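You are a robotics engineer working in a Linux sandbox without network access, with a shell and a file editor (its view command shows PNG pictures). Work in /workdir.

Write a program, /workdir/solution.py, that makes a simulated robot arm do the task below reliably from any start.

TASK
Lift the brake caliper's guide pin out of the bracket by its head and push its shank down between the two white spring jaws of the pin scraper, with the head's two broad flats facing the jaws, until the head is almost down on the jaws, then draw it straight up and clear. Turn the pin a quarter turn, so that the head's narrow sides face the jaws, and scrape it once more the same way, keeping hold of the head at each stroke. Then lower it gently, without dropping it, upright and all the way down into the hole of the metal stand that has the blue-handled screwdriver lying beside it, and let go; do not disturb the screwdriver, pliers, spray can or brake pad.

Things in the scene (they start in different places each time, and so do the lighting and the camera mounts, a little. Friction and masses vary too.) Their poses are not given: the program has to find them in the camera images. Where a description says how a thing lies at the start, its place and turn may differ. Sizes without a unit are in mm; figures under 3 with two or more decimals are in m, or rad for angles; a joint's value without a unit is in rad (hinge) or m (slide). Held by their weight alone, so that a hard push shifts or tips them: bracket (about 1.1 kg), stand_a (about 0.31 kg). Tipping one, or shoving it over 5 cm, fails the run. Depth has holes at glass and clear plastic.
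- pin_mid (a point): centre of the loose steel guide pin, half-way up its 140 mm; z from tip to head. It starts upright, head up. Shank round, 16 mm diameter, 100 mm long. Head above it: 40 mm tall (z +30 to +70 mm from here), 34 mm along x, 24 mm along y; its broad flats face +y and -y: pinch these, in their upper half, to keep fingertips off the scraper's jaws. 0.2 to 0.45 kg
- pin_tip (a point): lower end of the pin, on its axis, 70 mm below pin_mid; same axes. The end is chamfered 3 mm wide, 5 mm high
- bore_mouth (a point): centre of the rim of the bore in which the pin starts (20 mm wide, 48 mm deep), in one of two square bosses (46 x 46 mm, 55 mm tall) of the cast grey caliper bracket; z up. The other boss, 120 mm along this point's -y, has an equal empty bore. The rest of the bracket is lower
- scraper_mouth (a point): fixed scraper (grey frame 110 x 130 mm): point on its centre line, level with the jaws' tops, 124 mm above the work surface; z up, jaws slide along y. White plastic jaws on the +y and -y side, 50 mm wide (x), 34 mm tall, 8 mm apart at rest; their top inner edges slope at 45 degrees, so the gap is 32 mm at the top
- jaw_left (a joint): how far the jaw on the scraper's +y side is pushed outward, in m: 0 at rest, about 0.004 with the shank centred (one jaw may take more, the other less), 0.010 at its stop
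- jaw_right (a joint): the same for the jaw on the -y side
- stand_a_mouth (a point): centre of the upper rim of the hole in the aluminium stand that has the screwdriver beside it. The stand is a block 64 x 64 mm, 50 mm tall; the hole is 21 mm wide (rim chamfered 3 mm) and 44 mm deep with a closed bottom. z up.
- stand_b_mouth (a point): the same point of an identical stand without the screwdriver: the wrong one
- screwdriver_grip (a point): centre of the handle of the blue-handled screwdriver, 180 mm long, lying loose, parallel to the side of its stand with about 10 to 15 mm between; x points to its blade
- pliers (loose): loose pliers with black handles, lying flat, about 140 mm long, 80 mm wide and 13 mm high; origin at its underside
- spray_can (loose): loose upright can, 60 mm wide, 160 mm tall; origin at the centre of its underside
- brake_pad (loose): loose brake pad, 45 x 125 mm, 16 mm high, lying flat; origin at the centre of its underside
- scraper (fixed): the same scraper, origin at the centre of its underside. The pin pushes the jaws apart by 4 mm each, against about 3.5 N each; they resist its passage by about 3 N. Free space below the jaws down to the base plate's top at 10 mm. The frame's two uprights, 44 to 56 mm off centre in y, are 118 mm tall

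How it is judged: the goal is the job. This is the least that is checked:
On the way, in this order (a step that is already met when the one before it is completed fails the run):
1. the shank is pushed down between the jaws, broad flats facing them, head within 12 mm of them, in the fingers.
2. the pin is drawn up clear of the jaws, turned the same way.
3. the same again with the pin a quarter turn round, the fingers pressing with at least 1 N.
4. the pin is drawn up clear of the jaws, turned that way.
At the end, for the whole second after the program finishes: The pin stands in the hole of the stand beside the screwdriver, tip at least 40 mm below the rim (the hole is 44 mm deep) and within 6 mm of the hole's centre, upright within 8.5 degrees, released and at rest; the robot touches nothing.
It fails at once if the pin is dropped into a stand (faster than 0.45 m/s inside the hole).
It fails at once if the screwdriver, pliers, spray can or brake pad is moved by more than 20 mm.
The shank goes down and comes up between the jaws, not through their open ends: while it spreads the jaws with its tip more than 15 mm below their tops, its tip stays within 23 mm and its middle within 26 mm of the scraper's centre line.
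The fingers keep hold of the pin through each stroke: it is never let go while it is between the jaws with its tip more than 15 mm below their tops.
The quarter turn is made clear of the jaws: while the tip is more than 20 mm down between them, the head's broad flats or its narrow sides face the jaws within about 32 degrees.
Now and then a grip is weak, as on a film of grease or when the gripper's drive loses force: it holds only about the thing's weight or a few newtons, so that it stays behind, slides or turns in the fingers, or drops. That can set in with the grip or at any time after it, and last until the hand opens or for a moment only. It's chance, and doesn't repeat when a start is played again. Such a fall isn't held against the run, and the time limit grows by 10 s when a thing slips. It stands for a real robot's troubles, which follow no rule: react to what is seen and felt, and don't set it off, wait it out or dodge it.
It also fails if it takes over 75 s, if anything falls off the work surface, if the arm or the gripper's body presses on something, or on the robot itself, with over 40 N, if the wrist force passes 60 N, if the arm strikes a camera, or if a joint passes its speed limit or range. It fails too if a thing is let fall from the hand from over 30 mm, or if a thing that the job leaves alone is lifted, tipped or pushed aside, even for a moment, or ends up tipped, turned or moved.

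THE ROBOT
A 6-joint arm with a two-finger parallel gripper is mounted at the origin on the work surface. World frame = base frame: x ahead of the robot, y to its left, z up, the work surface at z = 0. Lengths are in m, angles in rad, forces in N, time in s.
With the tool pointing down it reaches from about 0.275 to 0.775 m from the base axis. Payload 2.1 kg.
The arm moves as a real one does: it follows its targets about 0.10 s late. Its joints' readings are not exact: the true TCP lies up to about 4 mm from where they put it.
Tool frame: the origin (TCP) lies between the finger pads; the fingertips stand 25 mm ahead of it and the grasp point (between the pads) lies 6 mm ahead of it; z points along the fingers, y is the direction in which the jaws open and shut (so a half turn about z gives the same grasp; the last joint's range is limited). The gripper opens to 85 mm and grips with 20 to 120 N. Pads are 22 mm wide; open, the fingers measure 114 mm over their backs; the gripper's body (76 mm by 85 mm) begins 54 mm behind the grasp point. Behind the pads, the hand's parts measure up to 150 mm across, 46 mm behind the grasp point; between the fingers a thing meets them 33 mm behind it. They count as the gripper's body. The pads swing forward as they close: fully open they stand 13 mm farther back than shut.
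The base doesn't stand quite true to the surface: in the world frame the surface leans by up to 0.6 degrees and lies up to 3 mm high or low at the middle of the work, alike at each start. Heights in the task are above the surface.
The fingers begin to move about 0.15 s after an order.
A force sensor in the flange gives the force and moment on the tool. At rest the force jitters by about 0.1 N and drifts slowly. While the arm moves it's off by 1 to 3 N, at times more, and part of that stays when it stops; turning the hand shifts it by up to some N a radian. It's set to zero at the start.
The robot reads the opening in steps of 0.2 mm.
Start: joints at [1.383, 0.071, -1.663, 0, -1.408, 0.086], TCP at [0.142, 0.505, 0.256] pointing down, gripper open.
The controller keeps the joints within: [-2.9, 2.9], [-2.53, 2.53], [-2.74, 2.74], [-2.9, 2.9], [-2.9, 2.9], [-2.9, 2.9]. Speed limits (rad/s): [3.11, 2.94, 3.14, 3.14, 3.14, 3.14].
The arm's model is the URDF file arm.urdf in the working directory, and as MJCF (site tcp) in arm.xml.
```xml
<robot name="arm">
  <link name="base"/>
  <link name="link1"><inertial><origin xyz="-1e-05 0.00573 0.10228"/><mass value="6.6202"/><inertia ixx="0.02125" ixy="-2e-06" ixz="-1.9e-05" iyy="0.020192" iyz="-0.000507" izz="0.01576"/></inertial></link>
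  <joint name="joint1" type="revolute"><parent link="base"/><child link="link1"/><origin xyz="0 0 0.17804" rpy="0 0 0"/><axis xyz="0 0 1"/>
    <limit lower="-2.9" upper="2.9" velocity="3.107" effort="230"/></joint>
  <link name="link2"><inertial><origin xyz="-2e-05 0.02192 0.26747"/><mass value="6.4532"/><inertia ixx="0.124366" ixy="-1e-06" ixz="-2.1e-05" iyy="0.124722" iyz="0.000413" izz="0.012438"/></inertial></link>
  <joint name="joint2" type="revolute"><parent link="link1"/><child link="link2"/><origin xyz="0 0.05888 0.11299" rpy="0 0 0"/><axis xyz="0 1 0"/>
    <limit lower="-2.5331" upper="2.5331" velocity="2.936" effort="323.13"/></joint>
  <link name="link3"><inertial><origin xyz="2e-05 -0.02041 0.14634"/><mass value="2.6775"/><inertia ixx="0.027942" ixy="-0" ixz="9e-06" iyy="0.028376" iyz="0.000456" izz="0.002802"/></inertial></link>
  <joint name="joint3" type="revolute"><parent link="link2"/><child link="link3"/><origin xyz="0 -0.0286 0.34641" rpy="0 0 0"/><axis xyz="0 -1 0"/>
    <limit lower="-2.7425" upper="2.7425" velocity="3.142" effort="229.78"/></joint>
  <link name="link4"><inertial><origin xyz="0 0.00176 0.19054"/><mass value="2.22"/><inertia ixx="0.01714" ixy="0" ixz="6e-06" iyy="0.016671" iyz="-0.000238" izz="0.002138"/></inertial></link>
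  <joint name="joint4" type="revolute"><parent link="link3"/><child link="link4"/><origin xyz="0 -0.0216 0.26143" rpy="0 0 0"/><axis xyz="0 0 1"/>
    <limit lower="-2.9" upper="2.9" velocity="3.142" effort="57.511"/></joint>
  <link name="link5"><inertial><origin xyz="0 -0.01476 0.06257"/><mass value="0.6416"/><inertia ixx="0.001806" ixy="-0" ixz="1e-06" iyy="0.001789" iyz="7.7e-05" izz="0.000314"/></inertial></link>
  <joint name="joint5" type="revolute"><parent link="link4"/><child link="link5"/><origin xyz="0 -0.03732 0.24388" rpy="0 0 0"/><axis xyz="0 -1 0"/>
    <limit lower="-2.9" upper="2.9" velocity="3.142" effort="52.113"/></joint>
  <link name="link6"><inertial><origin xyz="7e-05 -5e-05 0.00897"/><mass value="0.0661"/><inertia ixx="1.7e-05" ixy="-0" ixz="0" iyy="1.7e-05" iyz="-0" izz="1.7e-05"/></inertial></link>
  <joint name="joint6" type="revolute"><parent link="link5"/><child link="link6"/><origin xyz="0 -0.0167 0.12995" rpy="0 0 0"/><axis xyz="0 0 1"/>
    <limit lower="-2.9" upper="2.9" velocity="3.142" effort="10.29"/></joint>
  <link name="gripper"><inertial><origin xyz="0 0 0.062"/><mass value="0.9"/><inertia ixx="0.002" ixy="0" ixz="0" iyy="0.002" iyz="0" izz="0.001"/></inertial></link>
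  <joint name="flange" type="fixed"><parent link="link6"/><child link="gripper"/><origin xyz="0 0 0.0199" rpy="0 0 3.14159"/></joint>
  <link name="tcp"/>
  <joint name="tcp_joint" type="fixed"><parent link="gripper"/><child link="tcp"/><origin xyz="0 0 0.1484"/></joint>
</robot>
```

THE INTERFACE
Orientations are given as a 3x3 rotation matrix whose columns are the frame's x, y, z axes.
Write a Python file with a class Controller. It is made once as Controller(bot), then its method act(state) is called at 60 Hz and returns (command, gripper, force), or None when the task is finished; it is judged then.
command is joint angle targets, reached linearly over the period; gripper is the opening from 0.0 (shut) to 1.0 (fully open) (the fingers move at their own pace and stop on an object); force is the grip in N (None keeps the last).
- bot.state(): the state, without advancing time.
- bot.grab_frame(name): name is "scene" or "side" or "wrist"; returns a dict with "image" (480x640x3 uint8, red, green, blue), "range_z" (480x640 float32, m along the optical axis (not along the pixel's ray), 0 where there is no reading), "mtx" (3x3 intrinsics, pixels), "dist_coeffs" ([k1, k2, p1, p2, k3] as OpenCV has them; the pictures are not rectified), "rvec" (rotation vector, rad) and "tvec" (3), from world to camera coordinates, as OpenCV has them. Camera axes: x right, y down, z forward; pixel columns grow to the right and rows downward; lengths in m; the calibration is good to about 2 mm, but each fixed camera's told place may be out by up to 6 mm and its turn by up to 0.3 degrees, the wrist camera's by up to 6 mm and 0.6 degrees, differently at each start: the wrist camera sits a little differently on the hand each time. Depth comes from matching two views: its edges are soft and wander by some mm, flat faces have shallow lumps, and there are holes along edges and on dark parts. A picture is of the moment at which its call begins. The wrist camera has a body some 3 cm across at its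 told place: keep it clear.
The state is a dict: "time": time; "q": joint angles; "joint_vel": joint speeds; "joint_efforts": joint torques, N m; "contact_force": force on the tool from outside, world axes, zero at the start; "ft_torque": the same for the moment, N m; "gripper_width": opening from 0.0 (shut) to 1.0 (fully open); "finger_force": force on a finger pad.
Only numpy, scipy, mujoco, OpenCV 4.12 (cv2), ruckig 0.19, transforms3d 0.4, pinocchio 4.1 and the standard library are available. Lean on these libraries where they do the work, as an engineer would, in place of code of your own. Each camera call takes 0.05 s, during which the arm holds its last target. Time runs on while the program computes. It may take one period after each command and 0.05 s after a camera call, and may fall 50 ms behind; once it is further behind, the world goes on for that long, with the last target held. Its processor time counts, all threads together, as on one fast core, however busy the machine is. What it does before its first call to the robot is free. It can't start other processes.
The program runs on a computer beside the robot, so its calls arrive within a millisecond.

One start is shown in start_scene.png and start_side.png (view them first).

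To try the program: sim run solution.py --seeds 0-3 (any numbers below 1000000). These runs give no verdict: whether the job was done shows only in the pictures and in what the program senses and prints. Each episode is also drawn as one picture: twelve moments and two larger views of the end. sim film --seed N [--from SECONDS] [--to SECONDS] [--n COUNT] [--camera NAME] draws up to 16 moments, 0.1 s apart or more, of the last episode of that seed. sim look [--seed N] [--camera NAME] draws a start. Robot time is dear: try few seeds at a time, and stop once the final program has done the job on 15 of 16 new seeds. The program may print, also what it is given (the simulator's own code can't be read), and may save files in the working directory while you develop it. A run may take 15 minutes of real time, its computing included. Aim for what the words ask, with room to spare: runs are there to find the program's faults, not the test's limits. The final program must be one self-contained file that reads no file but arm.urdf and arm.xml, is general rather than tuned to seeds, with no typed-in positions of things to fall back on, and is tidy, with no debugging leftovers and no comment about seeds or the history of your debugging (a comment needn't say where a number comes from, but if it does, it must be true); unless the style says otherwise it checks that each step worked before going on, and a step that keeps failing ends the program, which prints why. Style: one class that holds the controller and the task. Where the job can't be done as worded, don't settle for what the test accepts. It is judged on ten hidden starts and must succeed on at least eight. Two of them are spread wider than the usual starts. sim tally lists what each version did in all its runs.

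```bash
cd /workdir; ls -la; cat arm.xml; sim --help; nproc
```

View /workdir/start_scene.png

View /workdir/start_side.png

```text
total 840
drwxr-xr-x  3 agent agent   4096 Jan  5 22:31 .
drwxr-xr-x 23 root  root    4096 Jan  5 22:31 ..
-rw-r--r--  1 agent agent   3038 Jan  1  1970 arm.urdf
-rw-r--r--  1 agent agent   2074 Jan  1  1970 arm.xml
drwxr-xr-x  2 agent agent   4096 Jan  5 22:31 pics
-rw-r--r--  1 agent agent 420812 Jan  1  1970 start_scene.png
-rw-r--r--  1 agent agent 414172 Jan  1  1970 start_side.png
<mujoco model="arm">
  <compiler angle="radian" eulerseq="XYZ"/>
  <worldbody>
    <body name="link1" pos="0 0 0.17804" euler="0 0 0">
      <joint name="joint1" axis="0 0 1" range="-2.9 2.9" armature="7.16"/>
      <inertial pos="-1e-05 0.00573 0.10228" mass="6.6202" fullinertia="0.02125 0.020192 0.01576 -2e-06 -1.9e-05 -0.000507"/>
      <body name="link2" pos="0 0.05888 0.11299" euler="0 0 0">
        <joint name="joint2" axis="0 1 0" range="-2.5331 2.5331" armature="12"/>
        <inertial pos="-2e-05 0.02192 0.26747" mass="6.4532" fullinertia="0.124366 0.124722 0.012438 -1e-06 -2.1e-05 0.000413"/>
        <body name="link3" pos="0 -0.0286 0.34641" euler="0 0 0">
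          <joint name="joint3" axis="0 -1 0" range="-2.7425 2.7425" armature="4.16"/>
          <inertial pos="2e-05 -0.02041 0.14634" mass="2.6775" fullinertia="0.027942 0.028376 0.002802 -0 9e-06 0.000456"/>
          <body name="link4" pos="0 -0.0216 0.26143" euler="0 0 0">
            <joint name="joint4" axis="0 0 1" range="-2.9 2.9" armature="0.275"/>
            <inertial pos="0 0.00176 0.19054" mass="2.22" fullinertia="0.01714 0.016671 0.002138 0 6e-06 -0.000238"/>
            <body name="link5" pos="0 -0.03732 0.24388" euler="0 0 0">
              <joint name="joint5" axis="0 -1 0" range="-2.9 2.9" armature="0.25"/>
              <inertial pos="0 -0.01476 0.06257" mass="0.6416" fullinertia="0.001806 0.001789 0.000314 -0 1e-06 7.7e-05"/>
              <body name="link6" pos="0 -0.0167 0.12995" euler="0 0 0">
                <joint name="joint6" axis="0 0 1" range="-2.9 2.9" armature="0.0277"/>
                <inertial pos="7e-05 -5e-05 0.00897" mass="0.0661" fullinertia="1.7e-05 1.7e-05 1.7e-05 -0 0 -0"/>
                <body name="gripper" pos="0 0 0.0199" euler="0 0 3.14159">
                  <inertial pos="0 0 0.062" mass="0.9" diaginertia="0.002 0.002 0.001"/>
                  <site name="tcp" pos="0 0 0.1484"/>
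                </body>
              </body>
            </body>
          </body>
        </body>
      </body>
    </body>
  </worldbody>
</mujoco>usage: sim [-h] {run,look,film,tally} ...

positional arguments:
  {run,look,film,tally}

options:
  -h, --help            show this help message and exit
4
```

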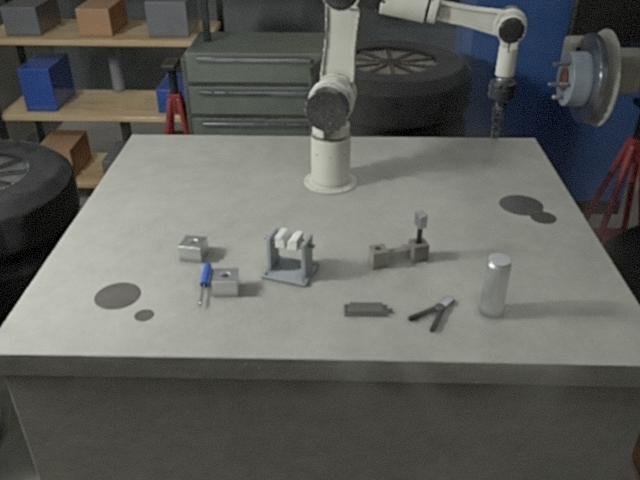

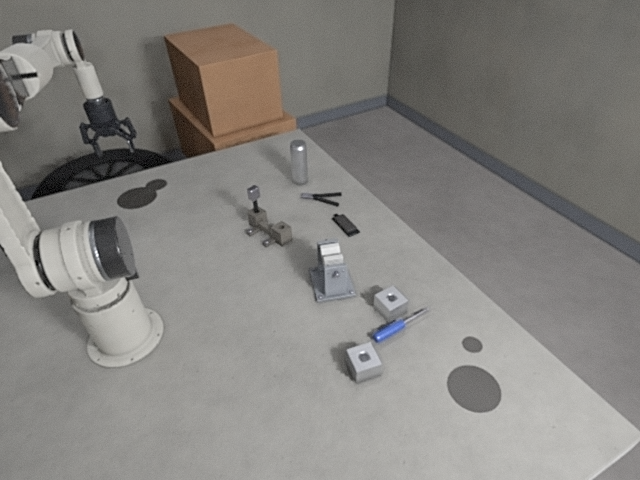

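```bash
cd /workdir; for c in run look film tally; do sim $c --help; done; sim look --seed 1 --camera wrist; for s in 1 2 3 4 5 6; do sim look --seed $s --camera scene; done; ls pics; python3 -c "import matplotlib; print(matplotlib.__version__)"
```

```text
usage: sim run [-h] [--seeds SEEDS] [--film] program

positional arguments:
  program

options:
  -h, --help     show this help message and exit
  --seeds SEEDS
  --film
usage: sim look [-h] [--seed SEED] [--camera CAMERA]

options:
  -h, --help       show this help message and exit
  --seed SEED
  --camera CAMERA
usage: sim film [-h] [--seed SEED] [--from START] [--to STOP] [--n N]
                [--camera CAMERA]

options:
  -h, --help       show this help message and exit
  --seed SEED
  --from START
  --to STOP
  --n N
  --camera CAMERA
usage: sim tally [-h] [program]

positional arguments:
  program

options:
  -h, --help  show this help message and exit
picture: /workdir/pics/look_1.png
picture: /workdir/pics/look_2.png
picture: /workdir/pics/look_3.png
picture: /workdir/pics/look_4.png
picture: /workdir/pics/look_5.png
picture: /workdir/pics/look_6.png
picture: /workdir/pics/look_7.png
look_1.png
look_2.png
look_3.png
look_4.png
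look_5.png
look_6.png
look_7.png
Traceback (most recent call last):
  File "<string>", line 1, in <module>
    import matplotlib; print(matplotlib.__version__)
    ^^^^^^^^^^^^^^^^^
ModuleNotFoundError: No module named 'matplotlib'
```

```bash
cd /workdir; python3 -c "
import cv2,numpy as np
im=[cv2.imread(f'pics/look_{i}.png') for i in range(1,8)]
print([i.shape for i in im])
cv2.imwrite('m.png',np.vstack([np.hstack(im[1:4]),np.hstack(im[4:7])]))"
```

View /workdir/m.png

View /workdir/pics/look_1.png

```text
[(480, 640, 3), (480, 640, 3), (480, 640, 3), (480, 640, 3), (480, 640, 3), (480, 640, 3), (480, 640, 3)]
```

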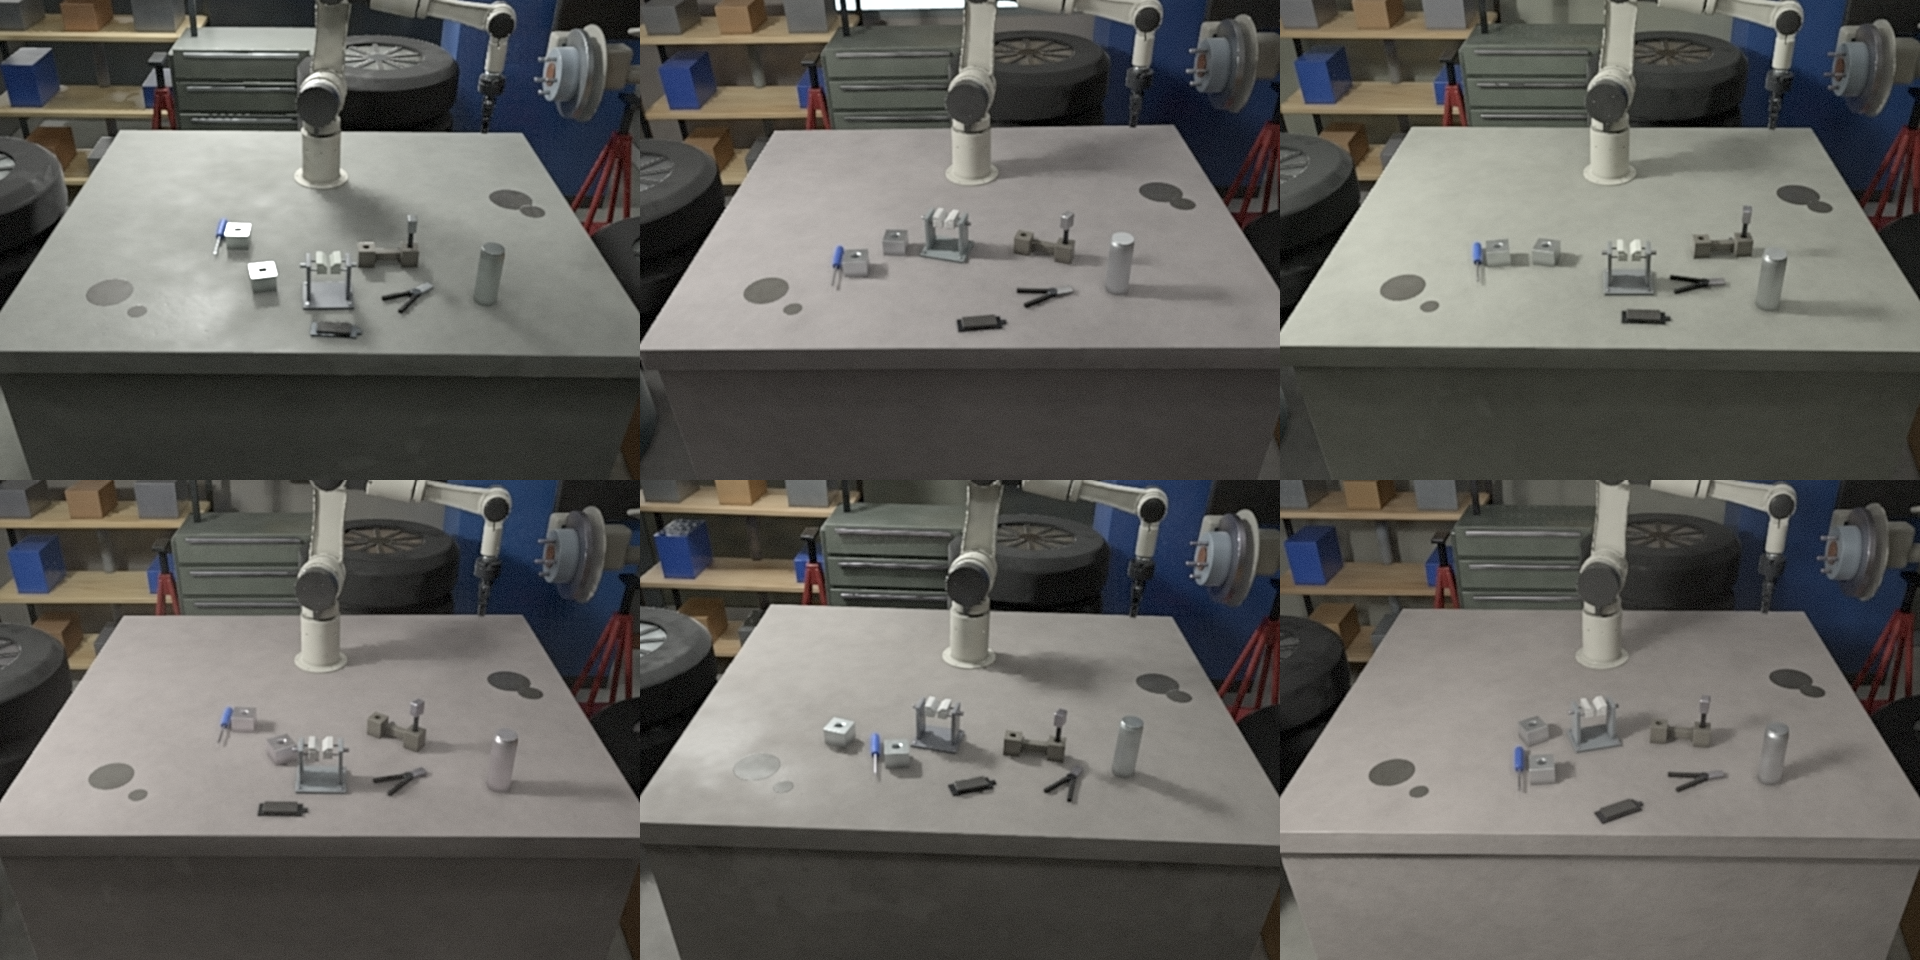

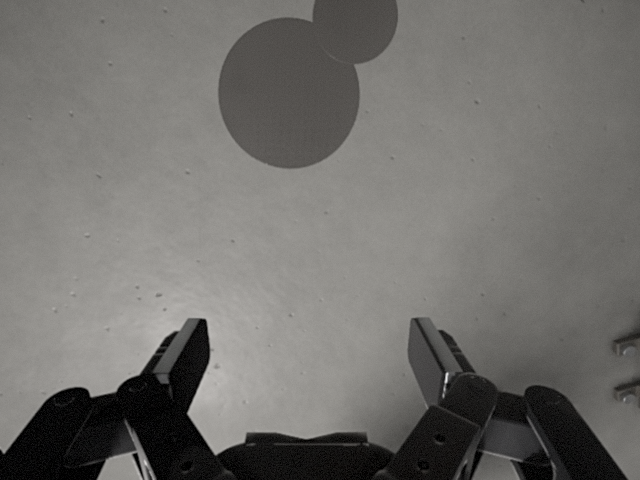

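```bash
cd /workdir; mkdir -p dev; cat > dev/cap0.py <<'E'
import numpy as np, pickle, mujoco, cv2, time, os
np.set_printoptions(precision=4,suppress=True)
class Controller:
    def __init__(s,bot):
        s.bot=bot
    def act(s,st):
        m=mujoco.MjModel.from_xml_path('arm.xml');d=mujoco.MjData(m);d.qpos[:]=st['q'];mujoco.mj_kinematics(m,d)
        p=d.site_xpos[0];R=d.site_xmat[0].reshape(3,3)
        print(st,p,R)
        F={n:s.bot.grab_frame(n) for n in('scene','side','wrist')}
        for n,f in F.items():
            Rc=cv2.Rodrigues(np.array(f['rvec']))[0];c=-Rc.T@f['tvec']
            print(n,f['mtx'],f['dist_coeffs'],c,Rc.T)
        print('cam in tool',R.T@(c-p),R.T@Rc.T)
        i=0
        while os.path.exists(f'dev/s{i}.pkl'): i+=1
        pickle.dump(F,open(f'dev/s{i}.pkl','wb'))
        return None
E
sim run dev/cap0.py --seeds 0-1; ls dev
```

```text
seed 0: ran (1.45 s)
  peaks (forces smoothed over 0.04 s; joint_speed as a share of its limit): {'wrist_N': 0.03, 'joint_speed': 0.0}
  printed:
    {'time': 0.0, 'q': array([ 1.3825,  0.0709, -1.6637,  0.0001, -1.4077,  0.0865]), 'joint_vel': array([ 0.0017, -0.001 , -0.0035, -0.0009, -0.0023, -0.0003]), 'joint_efforts': array([ -0.1643, -24.0237,  21.3982,  -0.8417,  -0.0032,   0.0169]), 'contact_force': array([0., 0., 0.]), 'ft_torque': array([-0.    , -0.0005,  0.0003]), 'finger_force': 0.0, 'gripper_width': 0.9995316159250586} [0.1424 0.5051 0.2559] [[ 0.2714  0.9625 -0.0002]
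     [ 0.9625 -0.2714 -0.0008]
     [-0.0008 -0.     -1.    ]]
    scene [[657.4861   0.     317.0843]
     [  0.     657.4861 241.8129]
     [  0.       0.       1.    ]] [0.0257 0.     0.     0.     0.    ] [2.0559 0.0142 1.0576] [[-0.0235  0.5412 -0.8406]
     [ 0.9997  0.0181 -0.0163]
     [ 0.0064 -0.8407 -0.5414]]
    side [[434.7453   0.     322.5829]
     [  0.     434.7453 244.4784]
     [  0.       0.       1.    ]] [0.0232 0.     0.     0.     0.    ] [ 0.15   -0.841   0.9098] [[ 0.8842 -0.3113  0.3482]
     [-0.467  -0.5879  0.6605]
     [-0.0009 -0.7467 -0.6652]]
    wrist [[349.0056   0.     313.0954]
     [  0.     349.0056 243.8645]
     [  0.       0.       1.    ]] [-0.0386  0.      0.      0.      0.    ] [0.1632 0.5858 0.3721] [[ 0.9627 -0.2565 -0.0867]
     [-0.2707 -0.9124 -0.3069]
     [-0.0003  0.3189 -0.9478]]
    cam in tool [ 0.0832 -0.0018 -0.1163] [[ 0.0006 -0.948  -0.3182]
     [ 1.      0.0007 -0.0001]
     [ 0.0003 -0.3182  0.948 ]]
seed 1: ran (1.45 s)
  peaks (forces smoothed over 0.04 s; joint_speed as a share of its limit): {'wrist_N': 0.03, 'joint_speed': 0.0}
  printed:
    {'time': 0.0, 'q': array([ 1.3825,  0.0709, -1.6637,  0.0001, -1.4077,  0.0865]), 'joint_vel': array([-0.0006,  0.0006, -0.003 ,  0.0003,  0.0041,  0.0026]), 'joint_efforts': array([ -0.1552, -24.079 ,  21.419 ,  -0.8355,   0.0435,   0.0393]), 'contact_force': array([0., 0., 0.]), 'ft_torque': array([0.0056, 0.0037, 0.0021]), 'finger_force': 0.0, 'gripper_width': 0.9995316159250586} [0.1424 0.5051 0.2559] [[ 0.2714  0.9625 -0.0002]
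     [ 0.9625 -0.2714 -0.0008]
     [-0.0008  0.     -1.    ]]
    scene [[657.4861   0.     317.0843]
     [  0.     657.4861 241.8129]
     [  0.       0.       1.    ]] [0.0257 0.     0.     0.     0.    ] [ 2.0584 -0.0072  1.0193] [[-0.006   0.5306 -0.8476]
     [ 0.9999  0.01   -0.0008]
     [ 0.008  -0.8476 -0.5306]]
    side [[434.7453   0.     322.5829]
     [  0.     434.7453 244.4784]
     [  0.       0.       1.    ]] [0.0232 0.     0.     0.     0.    ] [ 0.1497 -0.8267  0.9242] [[ 0.8725 -0.3465  0.3445]
     [-0.4878 -0.5784  0.6539]
     [-0.0273 -0.7385 -0.6737]]
    wrist [[349.0056   0.     313.0954]
     [  0.     349.0056 243.8645]
     [  0.       0.       1.    ]] [-0.0386  0.      0.      0.      0.    ] [0.1632 0.5858 0.3721] [[ 0.9627 -0.2565 -0.0867]
     [-0.2707 -0.9124 -0.3069]
     [-0.0003  0.3189 -0.9478]]
    cam in tool [ 0.0832 -0.0018 -0.1163] [[ 0.0006 -0.948  -0.3182]
     [ 1.      0.0007 -0.0001]
     [ 0.0003 -0.3182  0.948 ]]
2 run
cap0.py
s0.pkl
s1.pkl
```

```bash
cd /workdir; cat > dev/u.py <<'E'
import numpy as np,cv2,pickle
np.set_printoptions(precision=4,suppress=True,linewidth=150)
def cloud(f):
    u,v=np.meshgrid(np.arange(640.),np.arange(480.))
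    n=cv2.undistortPoints(np.stack([u,v],-1).reshape(-1,1,2),np.array(f['mtx']),np.array(f['dist_coeffs'])).reshape(480,640,2)
    z=f['range_z'];P=np.dstack([n*z[...,None],z]);R=cv2.Rodrigues(np.array(f['rvec']))[0]
    return (P-f['tvec'])@R, z>0
def hmap(f,x0=.15,x1=.95,y0=-.55,y1=.55,r=.002,zm=.17):
    P,ok=cloud(f);p=P[ok];c=f['image'][ok];o=np.argsort(p[:,2]);p=p[o];c=c[o]
    H=int((x1-x0)/r);W=int((y1-y0)/r)
    i=np.floor((p[:,0]-x0)/r).astype(int);j=np.floor((p[:,1]-y0)/r).astype(int);k=(i>=0)&(i<H)&(j>=0)&(j<W)&(p[:,2]<zm+.03)
    h=np.full((H,W),np.nan);h[i[k],j[k]]=p[k,2];C=np.zeros((H,W,3),np.uint8);C[i[k],j[k]]=c[k][:,::-1]
    v=cv2.applyColorMap(np.clip(np.nan_to_num(h+.01)/(zm+.01)*255,0,255).astype(np.uint8),cv2.COLORMAP_TURBO);v[np.isnan(h)]=0
    return v,C
def zimg(f,zm=.17):
    P,ok=cloud(f);v=cv2.applyColorMap(np.clip((P[...,2]+.01)/(zm+.01)*255,0,255).astype(np.uint8),cv2.COLORMAP_TURBO);v[~ok]=0;return v
E
cd dev; python3 -c "
from u import *
rows=[]
for i in (0,1):
    F=pickle.load(open(f's{i}.pkl','rb'))
    rows.append(np.hstack([cv2.resize(hmap(F[n],r=.004)[0],None,fx=3,fy=3,interpolation=0) for n in('scene','side')]))
cv2.imwrite('../m.png',np.vstack(rows))
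cv2.imwrite('../m2.png',np.hstack([zimg(F[n]) for n in F]))"
```

View /workdir/m.png

View /workdir/m2.png

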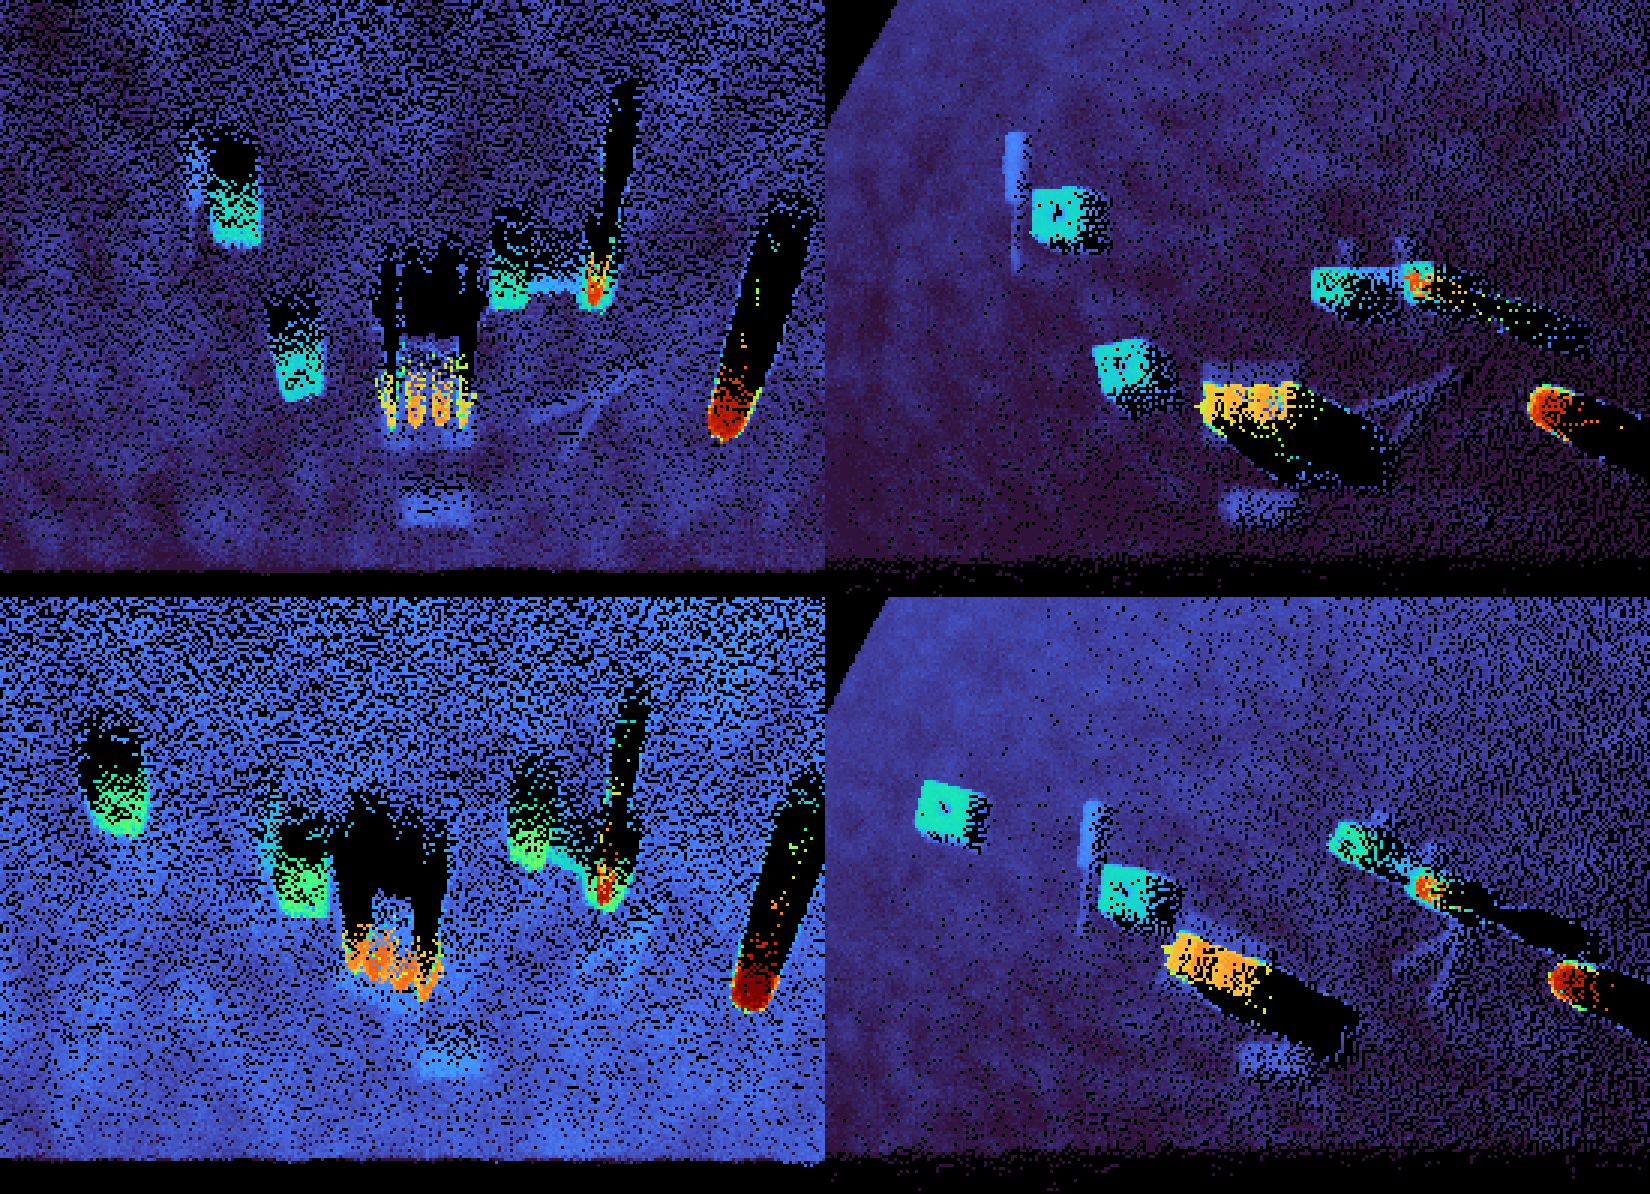

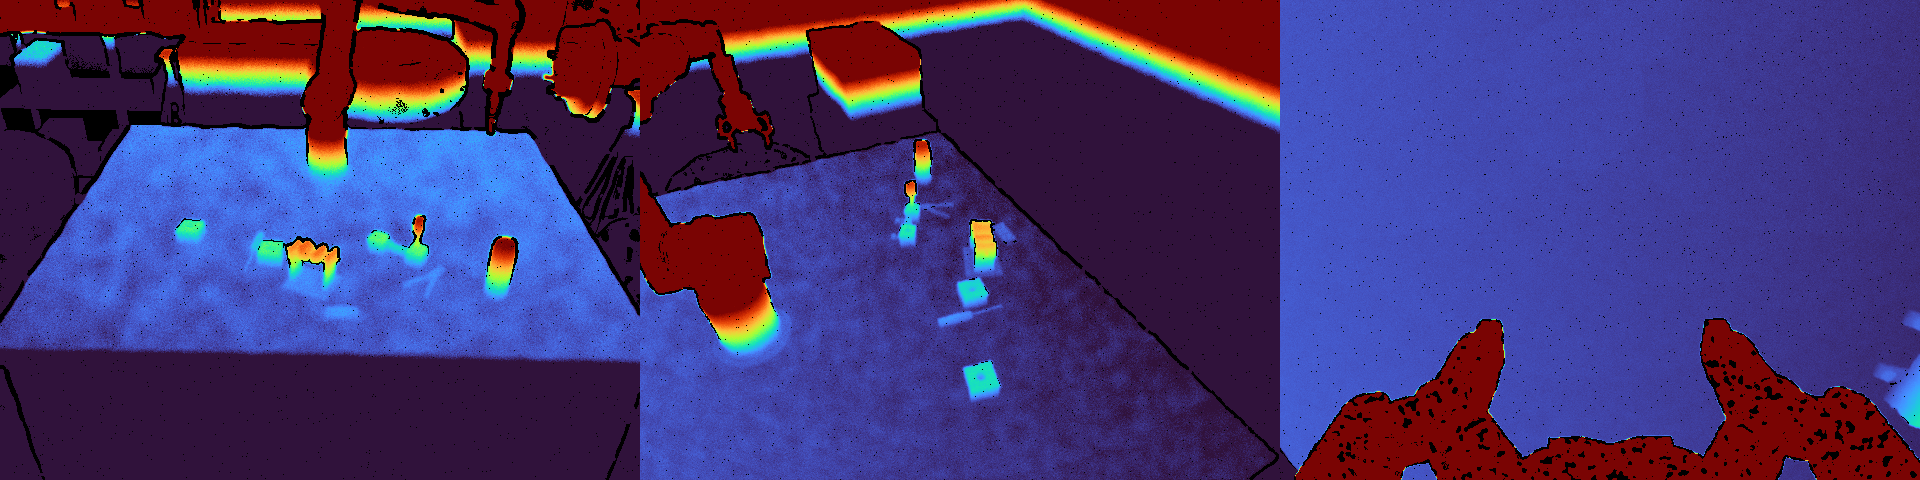

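```bash
cd /workdir; cat > dev/cap1.py <<'E'
import numpy as np, pickle, mujoco, cv2, time, os
from scipy.spatial.transform import Rotation as Rot
from scipy import ndimage as ndi
np.set_printoptions(precision=4,suppress=True)
DT=1/60
def down(yaw):
    c,s=np.cos(yaw),np.sin(yaw);return np.array([[c,s,0],[s,-c,0],[0,0,-1.]])
class Controller:
    def __init__(s,bot):
        s.m=mujoco.MjModel.from_xml_path('arm.xml');s.d=mujoco.MjData(s.m)
        s.bot=bot;s.st=bot.state();s.q=np.array(s.st['q']);s.g=1.;s.f=60;s.gen=s.task();s.log=[];s.tr=[]
    def fk(s,q):
        s.d.qpos[:]=q;mujoco.mj_kinematics(s.m,s.d);return s.d.site_xpos[0].copy(),s.d.site_xmat[0].reshape(3,3).copy()
    def ik(s,p,R,q):
        q=q.copy();J=np.zeros((6,6))
        for _ in range(20):
            p0,R0=s.fk(q);e=np.r_[p-p0,cv2.Rodrigues(R@R0.T)[0].ravel()]
            if abs(e).max()<1e-5:break
            mujoco.mj_comPos(s.m,s.d);mujoco.mj_jacSite(s.m,s.d,J[:3],J[3:],0);q+=np.linalg.solve(J.T@J+1e-5*np.eye(6),J.T@e)
        return q
    def move(s,p,R,v=.4):
        p=np.array(p);p0,R0=s.fk(s.q);w=Rot.from_matrix(R@R0.T).as_rotvec();D=np.linalg.norm(p-p0)
        T=max(D/v*1.875,np.linalg.norm(w)*1.875/2,(5.8*D/1.5)**.5,.2);n=int(T/DT)
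        for i in range(1,n+1):
            t=i/n;a=t**3*(10-15*t+6*t*t);s.q=s.ik(p0+a*(p-p0),cv2.Rodrigues(a*w)[0]@R0,s.q);yield
        yield from s.wait(.35)
    def wait(s,t):
        for _ in range(int(t/DT)):yield
    def snap(s,tag,n='wrist'):
        st=s.bot.state();f=s.bot.grab_frame(n);f['st']=st;f['tcp']=s.fk(st['q']);s.log.append((tag,f));return f
    def cloud(s,f):
        u,v=np.meshgrid(np.arange(640.),np.arange(480.))
        n=cv2.undistortPoints(np.stack([u,v],-1).reshape(-1,1,2),np.array(f['mtx']),np.array(f['dist_coeffs'])).reshape(480,640,2)
        z=f['range_z'];P=np.dstack([n*z[...,None],z]);R=cv2.Rodrigues(np.array(f['rvec']))[0]
        return (P-f['tvec'])@R
    def task(s):
        s.snap('scene','scene');f=s.snap('side','side');s.snap('start')
        P=s.cloud(f);k=(f['range_z']>0)&(P[...,0]>.22)&(P[...,0]<.85)&(abs(P[...,1])<.55)&(P[...,2]<.2)&(P[...,2]>-.05)
        p=P[k];c=f['image'][k].astype(float);A=np.c_[p[:,:2],np.ones(len(p))];w=p[:,2]<.03
        for _ in range(4):
            h=p[:,2]-A@np.linalg.lstsq(A[w],p[w,2],rcond=None)[0];w=abs(h)<.005
        def blobs(k):
            q=p[k];ij=((q[:,:2]+[0,.6])/.008).astype(int);G=np.zeros((150,150));np.add.at(G,tuple(ij.T),1)
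            L,n=ndi.label(G>=3,np.ones((3,3)));l=L[tuple(ij.T)]
            return [(np.median(q[l==i,:2],0),(l==i).sum(),np.percentile(h[k][l==i],90)) for i in range(1,n+1) if (l==i).sum()>25]
        B=blobs(h>.1);print(B)
        scr=max([b for b in B if b[2]<.135],key=lambda b:b[1])[0];pin=min([b for b in B if b[2]>.135],key=lambda b:b[1])[0]
        blue=np.median(p[(c[:,2]>1.5*c[:,0])&(c[:,2]>70),:2],0)
        sta=min(blobs((h>.04)&(h<.06)),key=lambda b:np.linalg.norm(b[0]-blue))[0];print(pin,scr,sta)
        s.g=0;yield from s.wait(1.5);s.snap('shut');s.g=.6;yield from s.wait(1.2);s.snap('half');s.g=1
        yield from s.move([.42,0,.5],Rot.from_rotvec([0,-.4,0]).as_matrix()@down(0));s.snap('over')
        for tag,xy,z in(('pin',pin,.2),('scr',scr,.27),('sta',sta,.2)):
            for yaw,dz in((0,.08),(0,0),(1.57,0)):
                yield from s.move([*xy,z+dz],down(yaw));s.snap(tag)
            yield from s.move([*xy,.28],down(1))
        pickle.dump((s.log,s.tr),open(f'dev/c_{int(pin[0]*1000)}_{int(pin[1]*1000)}.pkl','wb'))
    def act(s,st):
        s.st=st;s.tr.append((st,s.q.copy(),s.g))
        try:next(s.gen)
        except StopIteration:return None
        return s.q,s.g,s.f
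E
sim run dev/cap1.py --seeds 0-4; ls dev
```

```text
seed 0: ran (24.1 s, 0.07 s of it while the program computed)
  peaks (forces smoothed over 0.04 s; joint_speed as a share of its limit): {'wrist_N': 1.43, 'joint_speed': 0.61}
  printed:
    [(array([0.537 , 0.2454]), np.int64(95), np.float64(0.14526887621710086)), (array([ 0.6255, -0.0658]), np.int64(273), np.float64(0.12262387572239315)), (array([ 0.6443, -0.0144]), np.int64(184), np.float64(0.12232504678119949)), (array([0.6571, 0.4282]), np.int64(235), np.float64(0.16025065420085036))]
    [0.537  0.2454] [ 0.6255 -0.0658] [ 0.5405 -0.1544]
seed 1: ran (24.47 s)
  peaks (forces smoothed over 0.04 s; joint_speed as a share of its limit): {'wrist_N': 1.43, 'joint_speed': 0.61}
  printed:
    [(array([0.5244, 0.2359]), np.int64(108), np.float64(0.1454894808833835)), (array([0.681 , 0.0023]), np.int64(444), np.float64(0.12296422490049053)), (array([0.688 , 0.4017]), np.int64(263), np.float64(0.15919495789559485))]
    [0.5244 0.2359] [0.681  0.0023] [ 0.4344 -0.2434]
seed 2: ran (24.4 s)
  peaks (forces smoothed over 0.04 s; joint_speed as a share of its limit): {'wrist_N': 1.45, 'joint_speed': 0.61}
  printed:
    [(array([ 0.4851, -0.0834]), np.int64(568), np.float64(0.12303688735914976)), (array([0.5348, 0.2564]), np.int64(98), np.float64(0.1451728952029696)), (array([0.6712, 0.3651]), np.int64(244), np.float64(0.15942191290872204))]
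    [0.5348 0.2564] [ 0.4851 -0.0834] [ 0.583  -0.3176]
seed 3: ran (25.38 s)
  peaks (forces smoothed over 0.04 s; joint_speed as a share of its limit): {'wrist_N': 1.43, 'joint_speed': 0.61}
  printed:
    [(array([0.4944, 0.3702]), np.int64(89), np.float64(0.14463399324541676)), (array([0.6432, 0.0291]), np.int64(427), np.float64(0.12070611049009433)), (array([0.7257, 0.3804]), np.int64(266), np.float64(0.15955259234833746))]
    [0.4944 0.3702] [0.6432 0.0291] [ 0.5423 -0.3136]
seed 4: ran (24.63 s)
  peaks (forces smoothed over 0.04 s; joint_speed as a share of its limit): {'wrist_N': 1.45, 'joint_speed': 0.61}
  printed:
    [(array([0.5238, 0.2613]), np.int64(107), np.float64(0.14520126499634436)), (array([ 0.6838, -0.0058]), np.int64(424), np.float64(0.12204928407951443)), (array([0.6963, 0.4454]), np.int64(226), np.float64(0.15924242637369476))]
    [0.5238 0.2613] [ 0.6838 -0.0058] [ 0.4259 -0.2228]
seed 0 drawn, picture: /workdir/pics/film_7_0.png
seed 1 drawn, picture: /workdir/pics/film_7_1.png
seed 2 drawn, picture: /workdir/pics/film_7_2.png
seed 3 drawn, picture: /workdir/pics/film_7_3.png
seed 4 drawn, picture: /workdir/pics/film_7_4.png
5 run
c_494_370.pkl
c_523_261.pkl
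c_524_235.pkl
c_534_256.pkl
c_536_245.pkl
cap0.py
cap1.py
s0.pkl
s1.pkl
u.py
```

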